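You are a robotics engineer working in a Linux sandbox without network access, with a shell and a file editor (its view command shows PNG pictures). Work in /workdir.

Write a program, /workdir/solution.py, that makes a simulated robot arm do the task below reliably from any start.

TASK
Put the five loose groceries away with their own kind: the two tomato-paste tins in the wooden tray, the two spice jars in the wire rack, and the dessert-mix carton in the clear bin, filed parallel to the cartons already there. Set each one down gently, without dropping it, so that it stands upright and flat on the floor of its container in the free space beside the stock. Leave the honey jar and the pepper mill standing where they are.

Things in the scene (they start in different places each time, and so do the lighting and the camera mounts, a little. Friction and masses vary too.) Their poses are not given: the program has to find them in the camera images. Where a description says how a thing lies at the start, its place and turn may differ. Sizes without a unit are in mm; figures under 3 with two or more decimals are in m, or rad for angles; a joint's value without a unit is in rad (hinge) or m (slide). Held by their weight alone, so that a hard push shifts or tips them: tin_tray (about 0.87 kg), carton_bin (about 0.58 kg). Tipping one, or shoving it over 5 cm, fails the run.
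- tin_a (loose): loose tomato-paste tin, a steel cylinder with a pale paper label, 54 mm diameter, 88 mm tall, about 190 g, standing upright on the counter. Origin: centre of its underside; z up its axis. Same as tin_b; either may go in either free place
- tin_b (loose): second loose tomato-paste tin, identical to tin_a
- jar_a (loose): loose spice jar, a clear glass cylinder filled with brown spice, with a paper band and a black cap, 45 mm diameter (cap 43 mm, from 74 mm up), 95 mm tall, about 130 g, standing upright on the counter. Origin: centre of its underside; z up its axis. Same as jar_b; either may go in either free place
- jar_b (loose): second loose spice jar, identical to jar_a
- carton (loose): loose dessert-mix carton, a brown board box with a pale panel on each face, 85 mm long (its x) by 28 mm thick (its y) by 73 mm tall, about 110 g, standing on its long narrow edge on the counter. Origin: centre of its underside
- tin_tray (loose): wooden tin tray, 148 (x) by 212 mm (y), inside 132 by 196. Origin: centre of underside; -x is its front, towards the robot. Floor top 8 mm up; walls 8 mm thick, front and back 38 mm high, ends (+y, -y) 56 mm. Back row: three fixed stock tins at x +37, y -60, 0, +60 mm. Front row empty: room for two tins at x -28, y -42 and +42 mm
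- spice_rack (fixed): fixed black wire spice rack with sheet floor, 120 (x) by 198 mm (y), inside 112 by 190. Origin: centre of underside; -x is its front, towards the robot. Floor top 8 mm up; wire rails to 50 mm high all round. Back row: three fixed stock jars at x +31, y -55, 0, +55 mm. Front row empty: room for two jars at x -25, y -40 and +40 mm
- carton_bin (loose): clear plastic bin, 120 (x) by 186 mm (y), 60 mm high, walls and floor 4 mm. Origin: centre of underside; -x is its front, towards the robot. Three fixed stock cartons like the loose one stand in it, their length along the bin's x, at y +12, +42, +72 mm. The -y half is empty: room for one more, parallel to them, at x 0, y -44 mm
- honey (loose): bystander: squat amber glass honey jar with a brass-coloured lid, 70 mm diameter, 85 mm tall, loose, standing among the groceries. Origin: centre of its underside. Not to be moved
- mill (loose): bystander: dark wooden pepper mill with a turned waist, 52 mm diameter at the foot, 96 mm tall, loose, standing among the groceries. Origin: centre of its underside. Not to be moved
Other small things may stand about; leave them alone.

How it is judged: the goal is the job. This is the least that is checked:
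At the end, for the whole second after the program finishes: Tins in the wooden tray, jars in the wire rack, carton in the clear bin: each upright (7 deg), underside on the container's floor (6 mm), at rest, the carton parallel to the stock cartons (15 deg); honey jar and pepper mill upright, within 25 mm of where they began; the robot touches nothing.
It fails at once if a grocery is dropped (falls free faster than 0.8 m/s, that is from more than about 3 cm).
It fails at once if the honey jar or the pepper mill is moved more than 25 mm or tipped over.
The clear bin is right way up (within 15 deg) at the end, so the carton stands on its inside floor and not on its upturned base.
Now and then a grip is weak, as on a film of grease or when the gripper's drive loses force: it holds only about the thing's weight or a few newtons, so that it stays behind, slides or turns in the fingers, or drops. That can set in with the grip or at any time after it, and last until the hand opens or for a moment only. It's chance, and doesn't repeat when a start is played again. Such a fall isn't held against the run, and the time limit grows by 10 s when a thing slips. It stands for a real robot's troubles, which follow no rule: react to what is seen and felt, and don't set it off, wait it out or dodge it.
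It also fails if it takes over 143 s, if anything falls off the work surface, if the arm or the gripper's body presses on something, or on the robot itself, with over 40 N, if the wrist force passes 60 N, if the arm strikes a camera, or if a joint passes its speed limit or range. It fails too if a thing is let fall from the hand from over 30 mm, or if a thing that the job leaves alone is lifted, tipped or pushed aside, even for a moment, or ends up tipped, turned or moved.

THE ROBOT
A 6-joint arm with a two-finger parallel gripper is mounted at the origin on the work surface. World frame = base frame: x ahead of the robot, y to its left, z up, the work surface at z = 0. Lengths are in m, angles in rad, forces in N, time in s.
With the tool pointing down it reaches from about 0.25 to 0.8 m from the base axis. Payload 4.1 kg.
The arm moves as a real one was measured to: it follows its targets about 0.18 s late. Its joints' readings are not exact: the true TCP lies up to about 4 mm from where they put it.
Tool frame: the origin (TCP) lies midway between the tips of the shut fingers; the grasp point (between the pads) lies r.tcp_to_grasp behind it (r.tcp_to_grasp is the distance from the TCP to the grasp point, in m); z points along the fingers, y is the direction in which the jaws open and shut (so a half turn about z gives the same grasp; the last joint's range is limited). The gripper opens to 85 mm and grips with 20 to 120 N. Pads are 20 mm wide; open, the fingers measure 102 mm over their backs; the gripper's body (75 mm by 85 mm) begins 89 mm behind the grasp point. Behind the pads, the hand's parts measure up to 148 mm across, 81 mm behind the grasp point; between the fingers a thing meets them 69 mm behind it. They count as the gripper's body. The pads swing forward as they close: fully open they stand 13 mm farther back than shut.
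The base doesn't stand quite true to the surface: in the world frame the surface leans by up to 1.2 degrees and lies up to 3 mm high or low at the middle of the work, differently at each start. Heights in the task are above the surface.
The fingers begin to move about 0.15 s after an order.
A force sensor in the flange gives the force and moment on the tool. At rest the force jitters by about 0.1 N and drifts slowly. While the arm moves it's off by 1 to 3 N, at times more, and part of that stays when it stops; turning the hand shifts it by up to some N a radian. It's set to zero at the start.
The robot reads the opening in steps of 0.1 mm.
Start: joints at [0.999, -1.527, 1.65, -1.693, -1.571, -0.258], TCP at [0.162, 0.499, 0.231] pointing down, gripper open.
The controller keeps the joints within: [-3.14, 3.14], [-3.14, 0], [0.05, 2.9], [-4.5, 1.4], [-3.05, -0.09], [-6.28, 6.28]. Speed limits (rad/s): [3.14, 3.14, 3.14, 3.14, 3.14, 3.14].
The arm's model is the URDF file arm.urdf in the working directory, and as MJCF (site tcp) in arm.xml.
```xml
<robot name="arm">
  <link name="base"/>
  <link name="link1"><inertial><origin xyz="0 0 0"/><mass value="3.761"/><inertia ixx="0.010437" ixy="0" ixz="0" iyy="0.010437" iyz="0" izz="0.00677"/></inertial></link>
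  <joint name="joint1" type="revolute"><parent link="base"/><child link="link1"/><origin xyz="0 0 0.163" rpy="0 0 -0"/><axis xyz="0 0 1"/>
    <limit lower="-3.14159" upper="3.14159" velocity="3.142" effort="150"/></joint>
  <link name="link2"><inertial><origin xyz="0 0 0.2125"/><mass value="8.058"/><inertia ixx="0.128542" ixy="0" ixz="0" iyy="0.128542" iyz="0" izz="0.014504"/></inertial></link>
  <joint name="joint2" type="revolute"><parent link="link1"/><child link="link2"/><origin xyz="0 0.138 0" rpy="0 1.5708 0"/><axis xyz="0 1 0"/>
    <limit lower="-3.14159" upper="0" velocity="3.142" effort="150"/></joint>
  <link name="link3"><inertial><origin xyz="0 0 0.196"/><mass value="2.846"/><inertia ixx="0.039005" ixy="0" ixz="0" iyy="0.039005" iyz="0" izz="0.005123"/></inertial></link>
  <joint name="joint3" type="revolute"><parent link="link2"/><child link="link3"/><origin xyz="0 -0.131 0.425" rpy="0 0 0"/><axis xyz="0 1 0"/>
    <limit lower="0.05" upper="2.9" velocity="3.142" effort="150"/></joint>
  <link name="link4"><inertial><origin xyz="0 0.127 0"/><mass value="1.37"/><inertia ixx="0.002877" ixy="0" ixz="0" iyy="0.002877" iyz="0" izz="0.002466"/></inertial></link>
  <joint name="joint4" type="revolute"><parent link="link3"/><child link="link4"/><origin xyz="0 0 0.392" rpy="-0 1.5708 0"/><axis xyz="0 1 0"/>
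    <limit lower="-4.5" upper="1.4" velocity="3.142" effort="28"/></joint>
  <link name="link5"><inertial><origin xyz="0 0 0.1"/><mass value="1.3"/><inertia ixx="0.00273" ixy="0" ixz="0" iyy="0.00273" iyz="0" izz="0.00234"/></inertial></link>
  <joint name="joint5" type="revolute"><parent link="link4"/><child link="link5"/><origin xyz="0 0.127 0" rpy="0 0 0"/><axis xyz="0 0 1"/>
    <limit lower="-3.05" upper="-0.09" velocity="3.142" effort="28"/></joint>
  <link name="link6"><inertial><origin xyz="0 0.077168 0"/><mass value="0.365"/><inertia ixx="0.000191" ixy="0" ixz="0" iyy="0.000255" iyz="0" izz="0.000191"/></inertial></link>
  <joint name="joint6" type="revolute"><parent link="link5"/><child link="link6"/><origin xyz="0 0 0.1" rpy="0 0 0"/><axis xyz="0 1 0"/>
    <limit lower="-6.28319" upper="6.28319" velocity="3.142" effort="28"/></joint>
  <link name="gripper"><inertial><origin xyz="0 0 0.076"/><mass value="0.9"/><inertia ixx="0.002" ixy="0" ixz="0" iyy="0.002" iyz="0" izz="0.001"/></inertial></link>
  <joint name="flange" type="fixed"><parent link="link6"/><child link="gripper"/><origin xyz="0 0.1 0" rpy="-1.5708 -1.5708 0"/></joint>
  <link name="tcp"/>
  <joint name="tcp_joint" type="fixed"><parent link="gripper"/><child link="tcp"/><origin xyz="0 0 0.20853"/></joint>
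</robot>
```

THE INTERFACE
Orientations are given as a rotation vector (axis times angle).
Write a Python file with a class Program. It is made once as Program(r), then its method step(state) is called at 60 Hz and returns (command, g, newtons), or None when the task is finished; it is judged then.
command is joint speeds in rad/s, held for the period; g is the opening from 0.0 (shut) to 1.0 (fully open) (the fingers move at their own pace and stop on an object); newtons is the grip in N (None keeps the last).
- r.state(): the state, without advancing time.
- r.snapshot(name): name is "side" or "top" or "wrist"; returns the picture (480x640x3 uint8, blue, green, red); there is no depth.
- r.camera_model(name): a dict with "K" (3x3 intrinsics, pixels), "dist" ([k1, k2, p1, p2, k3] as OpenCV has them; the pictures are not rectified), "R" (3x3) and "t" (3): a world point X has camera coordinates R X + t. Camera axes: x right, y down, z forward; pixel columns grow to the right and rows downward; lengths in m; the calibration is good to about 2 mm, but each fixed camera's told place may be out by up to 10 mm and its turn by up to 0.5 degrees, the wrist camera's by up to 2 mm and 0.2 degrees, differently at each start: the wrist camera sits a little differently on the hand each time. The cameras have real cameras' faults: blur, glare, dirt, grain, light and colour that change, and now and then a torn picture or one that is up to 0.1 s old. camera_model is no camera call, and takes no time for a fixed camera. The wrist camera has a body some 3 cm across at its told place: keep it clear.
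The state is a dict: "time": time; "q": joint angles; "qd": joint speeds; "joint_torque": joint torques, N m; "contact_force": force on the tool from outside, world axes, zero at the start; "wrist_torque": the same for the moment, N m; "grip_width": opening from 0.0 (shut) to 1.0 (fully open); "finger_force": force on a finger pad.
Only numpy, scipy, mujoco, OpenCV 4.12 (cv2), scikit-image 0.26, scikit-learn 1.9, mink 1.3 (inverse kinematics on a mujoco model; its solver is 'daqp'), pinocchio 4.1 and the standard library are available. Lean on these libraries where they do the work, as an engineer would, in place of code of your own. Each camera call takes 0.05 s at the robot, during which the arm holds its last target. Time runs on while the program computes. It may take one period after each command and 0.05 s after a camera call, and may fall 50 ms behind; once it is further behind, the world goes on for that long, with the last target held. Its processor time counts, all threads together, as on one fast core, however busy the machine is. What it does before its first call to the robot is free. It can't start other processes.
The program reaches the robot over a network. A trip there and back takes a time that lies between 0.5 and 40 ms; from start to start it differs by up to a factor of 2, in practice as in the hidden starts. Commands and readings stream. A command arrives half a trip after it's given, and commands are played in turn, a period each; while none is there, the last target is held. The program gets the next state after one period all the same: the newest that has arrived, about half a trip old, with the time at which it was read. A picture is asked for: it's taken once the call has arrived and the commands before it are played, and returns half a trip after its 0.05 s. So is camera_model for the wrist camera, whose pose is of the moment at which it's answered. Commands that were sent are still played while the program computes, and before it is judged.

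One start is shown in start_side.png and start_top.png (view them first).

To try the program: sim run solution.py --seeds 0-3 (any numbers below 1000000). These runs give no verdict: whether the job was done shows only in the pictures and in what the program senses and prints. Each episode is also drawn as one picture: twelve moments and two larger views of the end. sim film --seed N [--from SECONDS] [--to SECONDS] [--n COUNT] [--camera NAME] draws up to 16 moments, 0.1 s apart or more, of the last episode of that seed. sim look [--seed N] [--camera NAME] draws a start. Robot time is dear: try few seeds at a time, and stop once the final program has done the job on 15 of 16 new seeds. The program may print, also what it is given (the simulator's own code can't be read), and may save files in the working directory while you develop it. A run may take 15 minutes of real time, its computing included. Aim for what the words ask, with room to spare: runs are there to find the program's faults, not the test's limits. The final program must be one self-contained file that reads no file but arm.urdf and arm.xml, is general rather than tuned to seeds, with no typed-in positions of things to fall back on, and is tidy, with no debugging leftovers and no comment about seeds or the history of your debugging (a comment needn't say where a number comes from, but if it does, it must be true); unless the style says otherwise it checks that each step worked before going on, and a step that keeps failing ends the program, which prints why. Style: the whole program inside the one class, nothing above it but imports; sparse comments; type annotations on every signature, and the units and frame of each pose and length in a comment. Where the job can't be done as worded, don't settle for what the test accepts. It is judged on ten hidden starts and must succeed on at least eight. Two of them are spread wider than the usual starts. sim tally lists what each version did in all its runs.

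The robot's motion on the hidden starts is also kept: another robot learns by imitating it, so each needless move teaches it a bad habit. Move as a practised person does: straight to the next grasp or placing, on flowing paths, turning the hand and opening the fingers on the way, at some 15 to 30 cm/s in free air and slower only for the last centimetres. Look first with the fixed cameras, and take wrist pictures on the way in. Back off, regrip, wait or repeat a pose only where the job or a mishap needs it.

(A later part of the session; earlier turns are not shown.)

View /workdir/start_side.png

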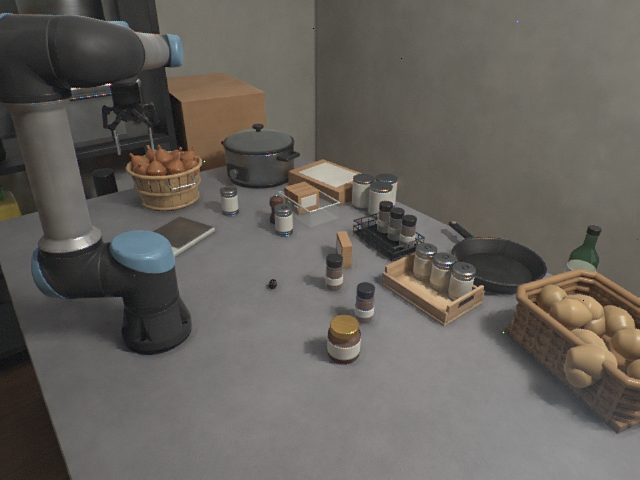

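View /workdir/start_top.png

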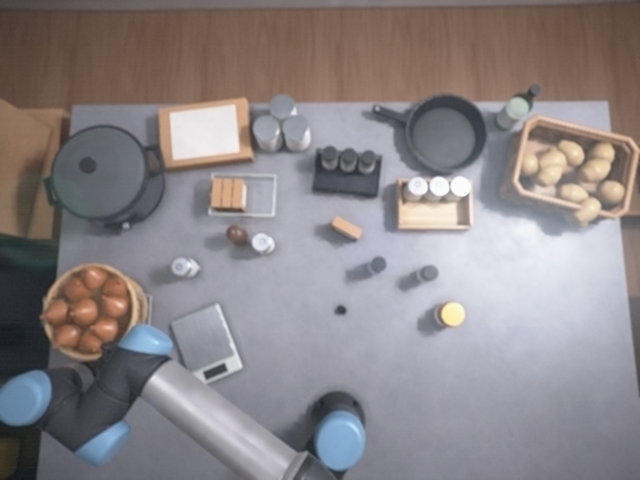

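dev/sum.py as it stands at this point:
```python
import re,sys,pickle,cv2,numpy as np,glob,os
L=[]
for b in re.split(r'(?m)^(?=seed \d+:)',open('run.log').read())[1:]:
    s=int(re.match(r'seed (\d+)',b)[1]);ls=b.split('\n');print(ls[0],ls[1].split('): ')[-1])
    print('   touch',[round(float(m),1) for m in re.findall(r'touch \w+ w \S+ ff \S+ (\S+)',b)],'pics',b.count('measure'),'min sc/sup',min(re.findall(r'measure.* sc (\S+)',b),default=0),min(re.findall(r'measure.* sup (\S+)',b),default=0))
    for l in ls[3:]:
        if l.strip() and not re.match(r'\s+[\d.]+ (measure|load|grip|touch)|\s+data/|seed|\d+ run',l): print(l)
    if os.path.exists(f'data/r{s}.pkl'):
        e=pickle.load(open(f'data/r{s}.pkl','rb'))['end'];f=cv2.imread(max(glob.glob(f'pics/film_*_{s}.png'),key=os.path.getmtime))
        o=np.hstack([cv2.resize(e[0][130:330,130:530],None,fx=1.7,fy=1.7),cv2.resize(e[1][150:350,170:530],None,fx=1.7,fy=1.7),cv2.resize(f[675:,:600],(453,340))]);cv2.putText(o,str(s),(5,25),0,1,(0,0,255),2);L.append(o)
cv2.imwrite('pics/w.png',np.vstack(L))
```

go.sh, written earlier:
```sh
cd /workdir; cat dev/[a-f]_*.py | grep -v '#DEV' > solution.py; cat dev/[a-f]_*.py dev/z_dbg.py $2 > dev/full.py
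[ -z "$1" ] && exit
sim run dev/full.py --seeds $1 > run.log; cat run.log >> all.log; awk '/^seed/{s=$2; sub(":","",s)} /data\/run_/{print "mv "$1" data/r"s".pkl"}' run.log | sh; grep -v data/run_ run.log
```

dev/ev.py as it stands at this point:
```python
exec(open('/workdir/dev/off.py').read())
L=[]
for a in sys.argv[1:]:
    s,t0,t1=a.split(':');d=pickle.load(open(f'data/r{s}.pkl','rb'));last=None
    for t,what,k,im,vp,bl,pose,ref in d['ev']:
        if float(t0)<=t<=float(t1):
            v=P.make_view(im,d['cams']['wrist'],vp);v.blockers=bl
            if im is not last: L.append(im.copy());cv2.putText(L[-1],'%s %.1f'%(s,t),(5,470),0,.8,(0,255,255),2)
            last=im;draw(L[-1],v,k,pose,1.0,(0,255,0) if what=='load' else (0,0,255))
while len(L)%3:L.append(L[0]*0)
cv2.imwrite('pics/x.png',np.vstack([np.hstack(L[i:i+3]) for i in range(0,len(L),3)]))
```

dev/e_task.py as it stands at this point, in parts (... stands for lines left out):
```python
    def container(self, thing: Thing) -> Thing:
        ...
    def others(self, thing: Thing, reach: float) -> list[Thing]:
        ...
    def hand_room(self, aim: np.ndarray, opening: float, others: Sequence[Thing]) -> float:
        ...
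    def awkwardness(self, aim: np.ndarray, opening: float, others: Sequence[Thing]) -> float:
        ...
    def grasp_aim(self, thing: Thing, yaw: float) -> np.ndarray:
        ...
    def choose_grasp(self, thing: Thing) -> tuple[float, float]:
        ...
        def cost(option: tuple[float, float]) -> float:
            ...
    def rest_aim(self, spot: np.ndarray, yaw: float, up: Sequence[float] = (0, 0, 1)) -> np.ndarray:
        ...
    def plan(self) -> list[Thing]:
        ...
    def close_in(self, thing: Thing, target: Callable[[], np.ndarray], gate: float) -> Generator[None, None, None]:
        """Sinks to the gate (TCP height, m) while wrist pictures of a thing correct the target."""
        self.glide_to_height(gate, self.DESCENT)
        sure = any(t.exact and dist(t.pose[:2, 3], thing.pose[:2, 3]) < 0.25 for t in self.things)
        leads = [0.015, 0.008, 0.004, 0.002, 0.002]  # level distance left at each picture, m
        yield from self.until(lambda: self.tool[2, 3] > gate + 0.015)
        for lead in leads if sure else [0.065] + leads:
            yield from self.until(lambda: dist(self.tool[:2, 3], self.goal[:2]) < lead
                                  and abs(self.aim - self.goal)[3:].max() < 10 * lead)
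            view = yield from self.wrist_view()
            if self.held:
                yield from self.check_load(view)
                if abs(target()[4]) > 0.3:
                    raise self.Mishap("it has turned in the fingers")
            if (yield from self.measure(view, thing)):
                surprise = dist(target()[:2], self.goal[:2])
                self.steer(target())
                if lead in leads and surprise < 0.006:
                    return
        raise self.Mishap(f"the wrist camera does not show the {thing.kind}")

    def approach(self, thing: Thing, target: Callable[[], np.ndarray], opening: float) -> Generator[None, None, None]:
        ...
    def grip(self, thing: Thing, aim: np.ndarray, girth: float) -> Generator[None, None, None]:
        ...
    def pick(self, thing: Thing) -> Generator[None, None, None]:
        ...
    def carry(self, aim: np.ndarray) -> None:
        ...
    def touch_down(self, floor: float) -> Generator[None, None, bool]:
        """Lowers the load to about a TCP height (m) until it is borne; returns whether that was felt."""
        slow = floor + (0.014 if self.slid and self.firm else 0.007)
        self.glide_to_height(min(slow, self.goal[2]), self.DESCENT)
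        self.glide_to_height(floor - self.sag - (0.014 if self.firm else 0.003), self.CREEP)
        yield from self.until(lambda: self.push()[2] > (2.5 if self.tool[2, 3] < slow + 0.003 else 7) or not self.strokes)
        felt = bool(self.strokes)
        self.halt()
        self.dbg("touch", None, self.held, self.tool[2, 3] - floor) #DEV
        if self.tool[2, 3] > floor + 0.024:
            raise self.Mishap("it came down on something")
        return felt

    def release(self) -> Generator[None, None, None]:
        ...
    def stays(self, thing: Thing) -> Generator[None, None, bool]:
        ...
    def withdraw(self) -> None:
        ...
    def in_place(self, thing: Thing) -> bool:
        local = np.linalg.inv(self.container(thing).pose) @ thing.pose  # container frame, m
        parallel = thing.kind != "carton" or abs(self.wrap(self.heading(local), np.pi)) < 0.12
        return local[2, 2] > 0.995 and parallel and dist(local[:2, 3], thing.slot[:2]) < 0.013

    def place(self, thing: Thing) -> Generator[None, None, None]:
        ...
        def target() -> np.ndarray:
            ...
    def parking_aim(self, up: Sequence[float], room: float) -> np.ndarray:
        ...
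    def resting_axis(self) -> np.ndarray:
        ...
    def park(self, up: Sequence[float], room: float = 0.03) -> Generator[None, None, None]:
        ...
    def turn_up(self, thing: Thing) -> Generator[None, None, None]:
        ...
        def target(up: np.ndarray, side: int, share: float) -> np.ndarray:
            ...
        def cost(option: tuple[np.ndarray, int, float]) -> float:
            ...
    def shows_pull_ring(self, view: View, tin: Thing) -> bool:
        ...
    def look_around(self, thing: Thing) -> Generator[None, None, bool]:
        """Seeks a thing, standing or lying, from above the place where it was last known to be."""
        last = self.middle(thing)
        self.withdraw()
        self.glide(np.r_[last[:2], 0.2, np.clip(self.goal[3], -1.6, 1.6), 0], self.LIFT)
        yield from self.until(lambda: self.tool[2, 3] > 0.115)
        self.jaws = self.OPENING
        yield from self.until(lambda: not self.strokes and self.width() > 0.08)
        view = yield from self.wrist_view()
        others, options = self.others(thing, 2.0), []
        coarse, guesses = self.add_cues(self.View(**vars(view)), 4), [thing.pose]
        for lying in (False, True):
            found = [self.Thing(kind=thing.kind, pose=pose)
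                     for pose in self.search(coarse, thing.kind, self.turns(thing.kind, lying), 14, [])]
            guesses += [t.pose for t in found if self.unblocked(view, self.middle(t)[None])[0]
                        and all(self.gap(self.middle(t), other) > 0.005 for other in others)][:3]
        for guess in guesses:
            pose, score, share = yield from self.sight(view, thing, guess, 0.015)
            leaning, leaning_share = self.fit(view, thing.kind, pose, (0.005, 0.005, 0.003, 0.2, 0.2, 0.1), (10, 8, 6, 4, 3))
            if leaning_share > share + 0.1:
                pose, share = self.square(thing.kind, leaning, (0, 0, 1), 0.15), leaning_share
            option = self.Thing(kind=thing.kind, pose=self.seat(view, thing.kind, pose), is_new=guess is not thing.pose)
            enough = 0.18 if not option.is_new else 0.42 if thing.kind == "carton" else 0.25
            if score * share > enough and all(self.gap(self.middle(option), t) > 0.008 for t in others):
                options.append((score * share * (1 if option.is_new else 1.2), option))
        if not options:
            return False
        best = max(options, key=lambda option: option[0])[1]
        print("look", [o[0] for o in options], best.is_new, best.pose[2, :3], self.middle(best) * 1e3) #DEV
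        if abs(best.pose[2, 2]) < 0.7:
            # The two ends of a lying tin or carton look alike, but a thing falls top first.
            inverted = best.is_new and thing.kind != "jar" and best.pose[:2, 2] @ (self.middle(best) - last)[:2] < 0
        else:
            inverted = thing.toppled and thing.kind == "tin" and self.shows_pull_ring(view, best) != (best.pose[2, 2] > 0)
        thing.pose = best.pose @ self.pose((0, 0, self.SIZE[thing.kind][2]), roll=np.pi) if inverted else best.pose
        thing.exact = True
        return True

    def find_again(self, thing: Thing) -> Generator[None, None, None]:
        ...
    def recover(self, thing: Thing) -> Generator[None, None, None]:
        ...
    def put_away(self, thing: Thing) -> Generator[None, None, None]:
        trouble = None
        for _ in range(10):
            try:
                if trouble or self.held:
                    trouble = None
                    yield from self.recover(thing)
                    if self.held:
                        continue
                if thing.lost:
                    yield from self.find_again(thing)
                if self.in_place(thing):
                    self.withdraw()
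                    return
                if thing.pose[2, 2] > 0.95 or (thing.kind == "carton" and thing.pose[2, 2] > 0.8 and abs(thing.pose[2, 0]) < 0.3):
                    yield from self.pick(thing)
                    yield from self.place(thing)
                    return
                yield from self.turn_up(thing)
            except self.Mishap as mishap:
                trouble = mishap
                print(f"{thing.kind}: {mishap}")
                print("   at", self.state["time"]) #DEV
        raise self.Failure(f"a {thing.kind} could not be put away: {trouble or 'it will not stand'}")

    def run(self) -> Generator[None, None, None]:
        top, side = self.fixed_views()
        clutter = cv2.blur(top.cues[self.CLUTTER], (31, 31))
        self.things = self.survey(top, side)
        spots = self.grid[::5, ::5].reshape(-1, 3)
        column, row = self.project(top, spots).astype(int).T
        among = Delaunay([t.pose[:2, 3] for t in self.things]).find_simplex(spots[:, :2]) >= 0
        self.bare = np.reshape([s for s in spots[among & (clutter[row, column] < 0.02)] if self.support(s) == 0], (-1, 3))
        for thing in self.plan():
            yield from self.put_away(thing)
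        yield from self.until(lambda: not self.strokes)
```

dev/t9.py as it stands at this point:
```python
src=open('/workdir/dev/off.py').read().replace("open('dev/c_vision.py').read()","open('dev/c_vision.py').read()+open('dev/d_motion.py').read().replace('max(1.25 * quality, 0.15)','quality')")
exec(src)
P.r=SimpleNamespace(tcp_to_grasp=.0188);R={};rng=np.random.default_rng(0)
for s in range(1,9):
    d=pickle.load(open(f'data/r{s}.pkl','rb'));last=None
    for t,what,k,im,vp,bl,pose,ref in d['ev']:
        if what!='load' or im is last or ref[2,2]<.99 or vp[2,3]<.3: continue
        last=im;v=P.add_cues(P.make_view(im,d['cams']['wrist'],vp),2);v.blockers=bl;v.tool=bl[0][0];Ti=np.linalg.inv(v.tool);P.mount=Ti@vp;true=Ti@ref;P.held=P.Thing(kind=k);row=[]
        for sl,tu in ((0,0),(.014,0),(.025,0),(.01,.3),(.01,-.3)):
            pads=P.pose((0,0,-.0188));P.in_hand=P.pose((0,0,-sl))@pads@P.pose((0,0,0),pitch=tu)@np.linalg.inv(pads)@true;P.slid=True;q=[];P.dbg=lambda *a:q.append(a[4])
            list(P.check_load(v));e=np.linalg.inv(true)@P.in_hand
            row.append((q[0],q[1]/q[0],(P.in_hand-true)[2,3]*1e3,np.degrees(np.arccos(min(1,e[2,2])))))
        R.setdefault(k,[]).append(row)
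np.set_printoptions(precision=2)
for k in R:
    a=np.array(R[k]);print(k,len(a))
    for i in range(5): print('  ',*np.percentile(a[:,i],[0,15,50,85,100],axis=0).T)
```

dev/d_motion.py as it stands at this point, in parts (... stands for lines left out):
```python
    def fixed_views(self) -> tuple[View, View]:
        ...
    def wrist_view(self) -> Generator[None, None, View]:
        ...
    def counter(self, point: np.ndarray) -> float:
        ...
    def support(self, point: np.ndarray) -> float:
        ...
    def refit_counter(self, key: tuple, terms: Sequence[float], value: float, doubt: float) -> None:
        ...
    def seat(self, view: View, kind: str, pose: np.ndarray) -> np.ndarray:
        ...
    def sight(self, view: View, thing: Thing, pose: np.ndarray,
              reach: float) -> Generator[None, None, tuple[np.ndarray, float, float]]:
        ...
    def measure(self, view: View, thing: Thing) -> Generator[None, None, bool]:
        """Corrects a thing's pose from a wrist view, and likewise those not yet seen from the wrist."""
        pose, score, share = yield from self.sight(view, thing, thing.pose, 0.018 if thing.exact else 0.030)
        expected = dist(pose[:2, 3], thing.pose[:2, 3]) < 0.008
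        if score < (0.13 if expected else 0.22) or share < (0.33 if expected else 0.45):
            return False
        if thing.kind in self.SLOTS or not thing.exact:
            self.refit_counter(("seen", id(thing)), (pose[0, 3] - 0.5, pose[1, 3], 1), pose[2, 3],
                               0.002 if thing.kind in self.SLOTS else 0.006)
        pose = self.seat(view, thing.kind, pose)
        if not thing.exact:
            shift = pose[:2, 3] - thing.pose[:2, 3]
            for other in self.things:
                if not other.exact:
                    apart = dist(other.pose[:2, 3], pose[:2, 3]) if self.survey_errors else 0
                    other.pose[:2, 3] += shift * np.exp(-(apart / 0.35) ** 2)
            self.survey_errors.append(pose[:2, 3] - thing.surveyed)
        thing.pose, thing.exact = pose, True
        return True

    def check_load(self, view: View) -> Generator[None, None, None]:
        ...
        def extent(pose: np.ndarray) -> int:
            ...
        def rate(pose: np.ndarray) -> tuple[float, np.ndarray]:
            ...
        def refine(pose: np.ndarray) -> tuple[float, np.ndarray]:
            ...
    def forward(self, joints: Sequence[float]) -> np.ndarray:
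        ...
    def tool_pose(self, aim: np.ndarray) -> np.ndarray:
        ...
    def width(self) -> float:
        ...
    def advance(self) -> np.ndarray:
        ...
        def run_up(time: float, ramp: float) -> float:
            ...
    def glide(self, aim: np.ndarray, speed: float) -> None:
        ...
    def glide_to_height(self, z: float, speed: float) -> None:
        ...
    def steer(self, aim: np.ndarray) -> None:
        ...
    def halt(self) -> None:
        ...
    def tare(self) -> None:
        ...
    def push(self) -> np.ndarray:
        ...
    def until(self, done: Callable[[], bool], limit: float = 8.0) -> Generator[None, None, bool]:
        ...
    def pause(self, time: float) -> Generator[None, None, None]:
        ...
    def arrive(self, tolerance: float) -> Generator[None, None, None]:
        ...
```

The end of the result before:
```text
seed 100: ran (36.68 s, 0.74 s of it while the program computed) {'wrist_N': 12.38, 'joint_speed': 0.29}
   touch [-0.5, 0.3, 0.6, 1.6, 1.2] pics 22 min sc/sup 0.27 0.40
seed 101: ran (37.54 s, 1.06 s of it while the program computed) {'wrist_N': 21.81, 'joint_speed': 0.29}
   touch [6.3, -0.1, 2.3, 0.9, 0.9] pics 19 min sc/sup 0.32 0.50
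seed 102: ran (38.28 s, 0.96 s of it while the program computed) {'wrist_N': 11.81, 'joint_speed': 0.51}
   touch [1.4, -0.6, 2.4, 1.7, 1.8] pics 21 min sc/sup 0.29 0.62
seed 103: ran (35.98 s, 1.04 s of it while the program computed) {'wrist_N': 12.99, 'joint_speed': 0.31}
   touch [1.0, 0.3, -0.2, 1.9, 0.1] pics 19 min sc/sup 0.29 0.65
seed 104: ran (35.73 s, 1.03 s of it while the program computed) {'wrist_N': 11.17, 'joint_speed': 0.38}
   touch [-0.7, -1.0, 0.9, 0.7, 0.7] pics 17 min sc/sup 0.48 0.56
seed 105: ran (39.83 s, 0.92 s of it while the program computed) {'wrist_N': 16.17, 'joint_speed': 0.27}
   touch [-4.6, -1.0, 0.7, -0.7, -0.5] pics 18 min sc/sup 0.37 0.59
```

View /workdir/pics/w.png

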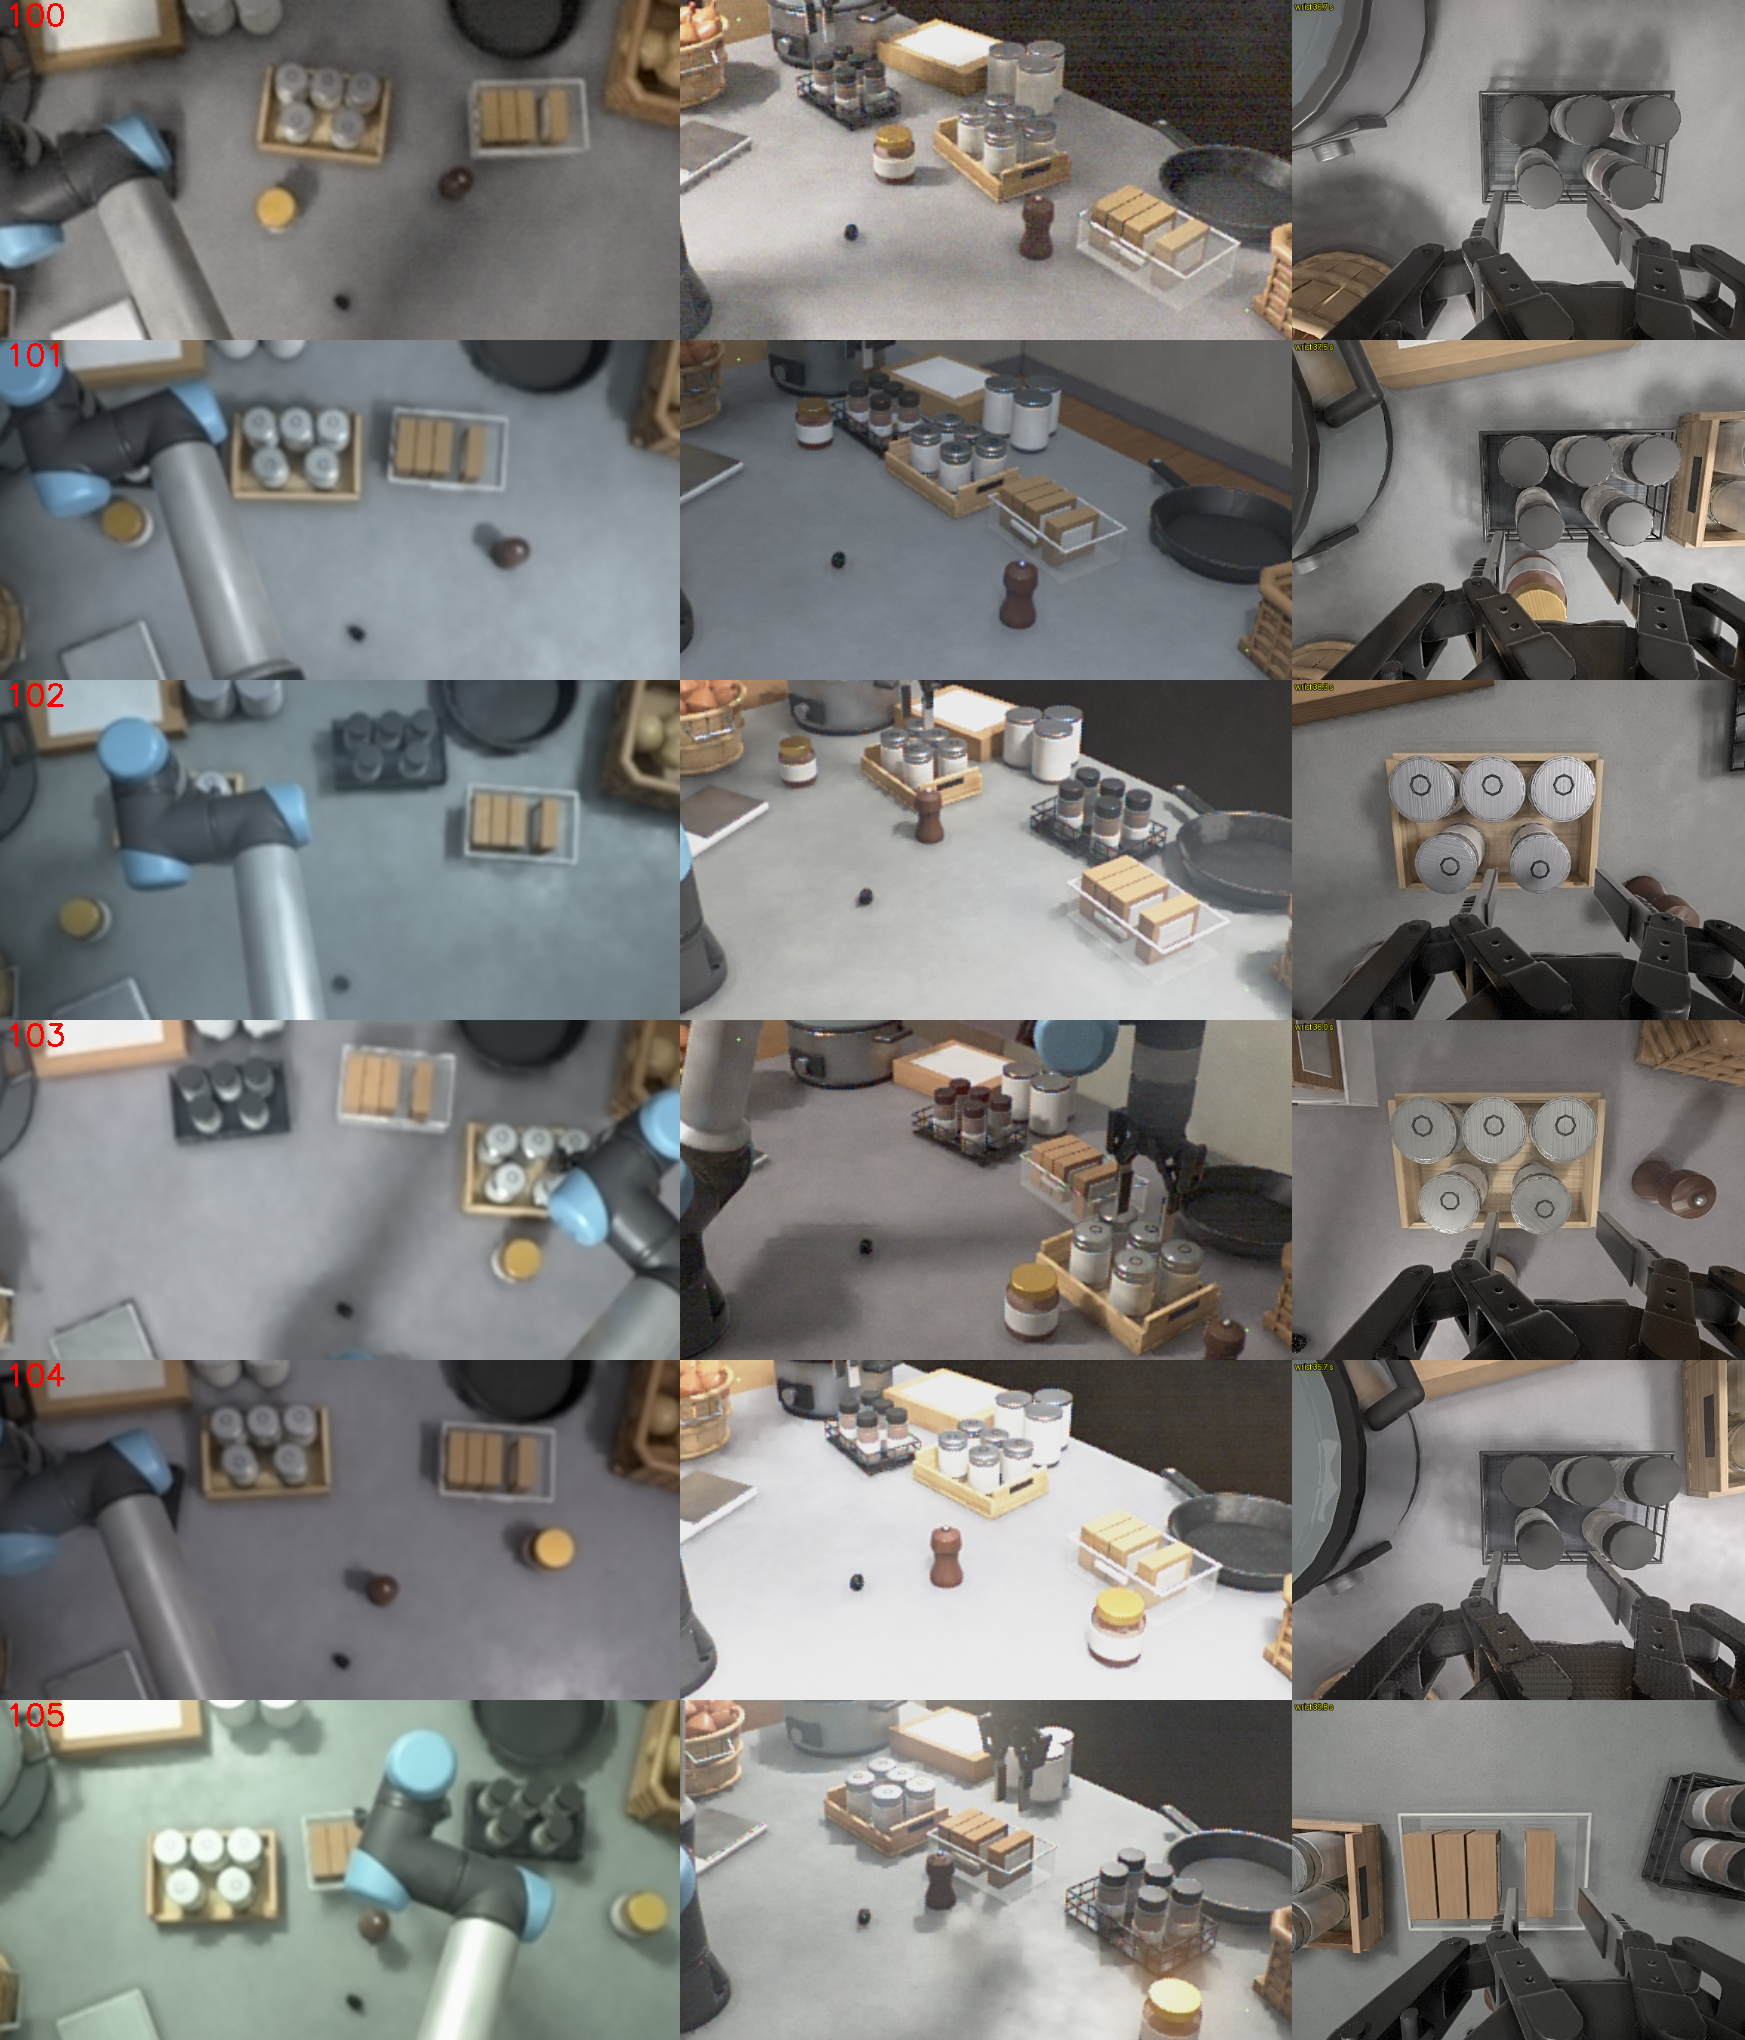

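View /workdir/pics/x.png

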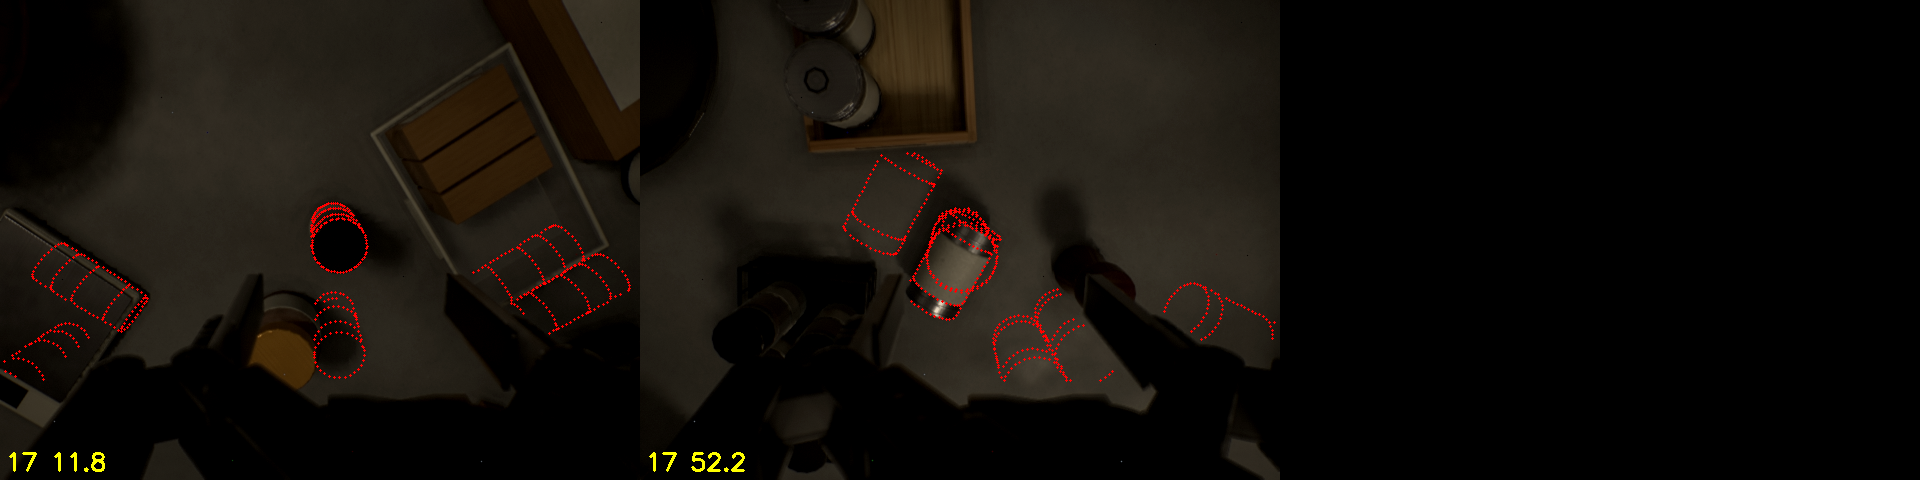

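```bash
cd /workdir; cat > dev/t12.py <<'E'
exec(open('/workdir/dev/off.py').read())
np.set_printoptions(precision=1);L=[];A=[]
for s in map(int,sys.argv[1:]):
    d=pickle.load(open(f'data/r{s}.pkl','rb'));T={t['kind']:t['pose'] for t in d['things']};o=''
    for t,what,k,im,vp,bl,pose,ref in d['ev']:
        if what=='measure' and k in P.HOME and vp[2,3]<.27 and P.covers(P.Thing(kind=P.HOME[k],pose=T[P.HOME[k]]),pose[:3,3]):
            v=P.make_view(im,d['cams']['wrist'],vp);v.blockers=bl[:1]+[(pose,P.models[k].solids)];c,su=P.fit(v,P.HOME[k],T[P.HOME[k]],(.005,.005,.003,0,0,.03),(10,6,4,3))
            l=np.linalg.inv(c)@pose;e=min((l[:2,3]-x[:2] for x in P.SLOTS[P.HOME[k]]),key=np.linalg.norm)*1e3;o+=' %s%s'%(k,e)+('%.1fdeg'%np.degrees(P.wrap(P.heading(l),np.pi)) if k=='carton' else '');A.append(np.linalg.norm(e))
    print(s,o)
    t=np.array([l[0]['time'] for l in d['log']]);p=np.array([l[2] for l in d['log']]);v=np.linalg.norm(p[3:]-p[:-3],axis=1)/(t[3:]-t[:-3]);im=np.full((300,1800,3),255,'uint8')
    for y in(.1,.2,.3): cv2.line(im,(0,int(290-y*800)),(1800,int(290-y*800)),(200,200,200))
    for x,y,c in((t[1:-2],v,(0,0,255)),(t,p[:,2],(255,0,0)),(t,np.array([l[0]['finger_force']/500 for l in d['log']]),(0,150,0))): cv2.polylines(im,[np.c_[x*48,290-y*800].astype('int32')],False,c)
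    L.append(im)
print(np.percentile(A,[50,90,100]));cv2.imwrite('pics/x.png',np.vstack(L[:4]))
E
python3 dev/t12.py 100 101 102 103 104 105
```

View /workdir/pics/x.png

```text
100  tin[1.  1.1] carton[-1.   1.1]0.2deg tin[0.3 0.1] jar[-3.1 -0.8] jar[-2.1 -0.7]
101  jar[7.7 3.8] carton[-2.8  2.3]-0.2deg tin[ 2.5 -0.5] tin[2.  0.2] jar[4.3 2.5]
102  tin[-0.2  1. ] carton[1.2 1.4]-0.7deg jar[-2.3 -1.2] jar[-2.6 -0.9] tin[-0.6 -0.6]
103  jar[ 0.6 -0.3] carton[-2.8  2.2]-0.5deg tin[0.5 0.6] jar[-1.9 -1.6] tin[-0.2  1.5]
104  tin[2.2 0.9] carton[-0.9  0.3]0.5deg tin[-1.  -0.5] jar[-2.8 -0.1] jar[-2.4 -0.2]
105  jar[ 1.4 -1.7] tin[ 0.9 -1.6] jar[-1.1 -0.4] tin[-0.9 -3. ] carton[0.8 0.2]0.0deg
[2.1 3.6 8.6]
```

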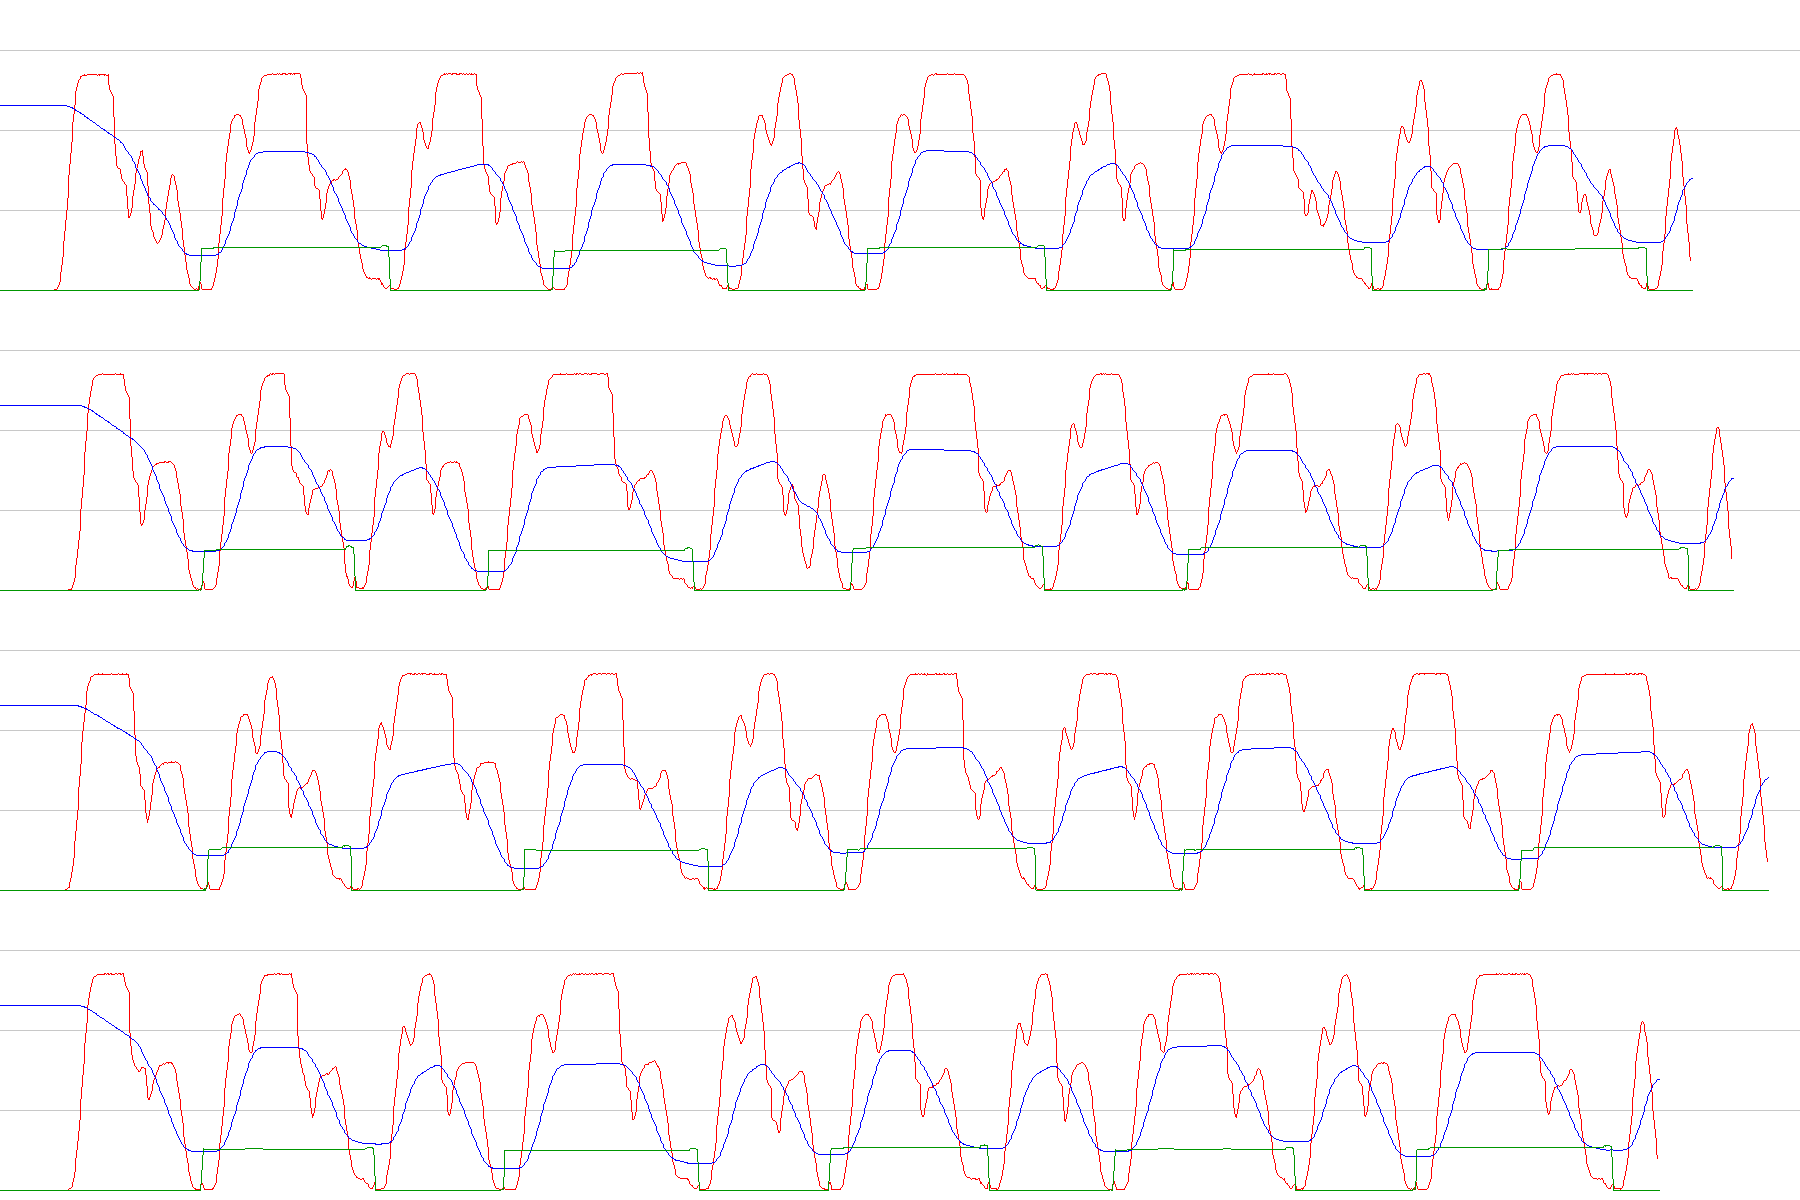

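```bash
cd /workdir; python3 - <<'E'
exec(open('/workdir/dev/ed.py').read())
ed('e_task.py',"dist(local[:2, 3], thing.slot[:2]) < 0.013","all(abs(local[:2, 3] - thing.slot[:2]) < (0.018, 0.011))",
"self.firm else 0.007)","self.firm else 0.008)",
"""                options.append((score * share * (1 if option.is_new else 1.2), option))""","""                # The last known pose is likelier, and a lying thing shows more outline to match.
                options.append((score * share * (1 if option.is_new else 1.2) * (1.3 - 0.3 * abs(pose[2, 2])), option))""",
"""        raise self.Mishap(f"the wrist camera does not""","""        if not (self.held and thing.exact):  # a container that was measured before has stayed put
            raise self.Mishap(f"the wrist camera does not""",
"        yield from self.until(lambda: not self.strokes)\n","        yield from self.pause(self.queue_end + self.RAMP + 0.15 - self.clock)\n",
"if trouble or self.held:\n                    trouble = None\n                    yield from self.recover(thing)\n                    if self.held:\n                        continue\n","if trouble:\n                    yield from self.recover(thing)\n                    if self.held:\n                        continue\n                    trouble = None\n")
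ed('d_motion.py',"0.018 if thing.exact else 0.030","0.024 if thing.exact else 0.033")
E
cat > dev/h_drop.py <<'E'
B2=Program
class Program(B2):
    n=None;cnt=0
    def step(self,st):
        out=super().step(st)
        if self.n is not None and out and (self.held or self.n<=0):
            self.n-=1
            if self.n==0: print('DROP',st['time'],self.tool[:3,3]*1e3);self.w=st['grip_width']+.05
            if -14<self.n<=0: out=(out[0],self.w,out[2])
            if self.n<-14:self.n=None
        return out
    def put_away(self,thing):
        self.cnt+=1
        if self.cnt in(1,3,4): self.n=int(60*np.random.uniform(.4,.9+dist(thing.pose[:2,3],self.container(thing).pose[:2,3])/.27))
        yield from super().put_away(thing)
E
sh dev/go.sh 18-21 dev/h_drop.py >/dev/null; python3 dev/sum.py
```

View /workdir/pics/w.png

```text
seed 18: stopped at 8.82 s: the force at the wrist passed 60 N (8.82 s, 1.28 s of it while the program computed) {'wrist_N': 63.11, 'joint_speed': 0.2}
   touch [] pics 10 min sc/sup 0.11 0.29
    DROP 5.825 [514.3 327.3 178.5]
    jar: the grip is weak
       at 6.0583
    jar: it slipped out of the fingers
    look [np.float64(0.29317896585075226)] True [0. 0. 1.] [575.  301.   51.1]
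    jar: the hand met something
       at 8.7833
seed 19: ran (50.2 s, 2.35 s of it while the program computed) {'wrist_N': 13.92, 'joint_speed': 0.45}
   touch [0.3, -8.8, 0.3, 0.3, 0.3, 0.3, 0.3, 0.2, 0.3] pics 74 min sc/sup 0.10 0.39
    DROP 5.4 [491.9 353.9 142.5]
    jar: the grip is weak
       at 5.6333
    jar: it slipped out of the fingers
    look [np.float64(0.25775402784347534), np.float64(0.4496357039326713)] True [0. 1. 0.] [486.1 402.4  22.5]
    look [np.float64(0.5571418736805425), np.float64(0.3665628582239151), np.float64(0.38998506286433926)] False [ 0.  1. -0.] [488.  403.   22.5]
    look [np.float64(0.7359169107954079), np.float64(0.30897240809031895), np.float64(0.5015982268272706)] False [-0.  1. -0.] [488.5 403.4  22.5]
    look [np.float64(0.5085153710730722), np.float64(0.44351794927016547), np.float64(0.27825979086068964), np.float64(0.36676062741012216)] False [ 0.  1. -0.] [489.7 404.4  22.5]
    look [np.float64(0.5432662359130717), np.float64(0.34568494016473944), np.float64(0.3934591548186596)] False [0. 1. 0.] [491.1 405.5  22.5]
    look [np.float64(0.6344713005841336), np.float64(0.3559190138526585), np.float64(0.5158314888165376)] False [0. 1. 0.] [491.9 406.   22.5]
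    look [np.float64(0.637871462385231), np.float64(0.3177272660391671), np.float64(0.5269599662762936)] False [0. 1. 0.] [493.  407.1  22.5]
    look [np.float64(0.5055356742956928), np.float64(0.37768041583853706), np.float64(0.2502022464320345), np.float64(0.3888528998767104)] False [0. 1. 0.] [494.4 408.2  22.5]
    look [np.float64(0.7536784650469726), np.float64(0.6330506162823372)] False [0. 1. 0.] [489.9 406.6  22.5]
    Stopped: a jar could not be put away: it will not stand.
seed 20: ran (25.39 s, 1.99 s of it while the program computed) {'wrist_N': 5.81, 'joint_speed': 0.41}
   touch [] pics 32 min sc/sup 0.14 0.13
    DROP 7.2417 [ 527.  -139.   172.1]
    tin: the grip is weak
       at 7.475
    tin: it slipped out of the fingers
    look [np.float64(0.21722848740491)] False [0. 0. 1.] [ 536.3 -188.8   44. ]
    tin: the fingers did not close on it
       at 11.9583
    Stopped: a tin is not to be found.
seed 21: stopped at 8.10 s: the force at the wrist passed 60 N (8.1 s, 0.97 s of it while the program computed) {'wrist_N': 60.91, 'joint_speed': 0.2}
   touch [51.9] pics 4 min sc/sup 0.51 0.61
    DROP 7.6583 [ 493.7 -300.1  153.3]
    tin: it came down on something
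       at 8.0583
    tin: the hand met something
```

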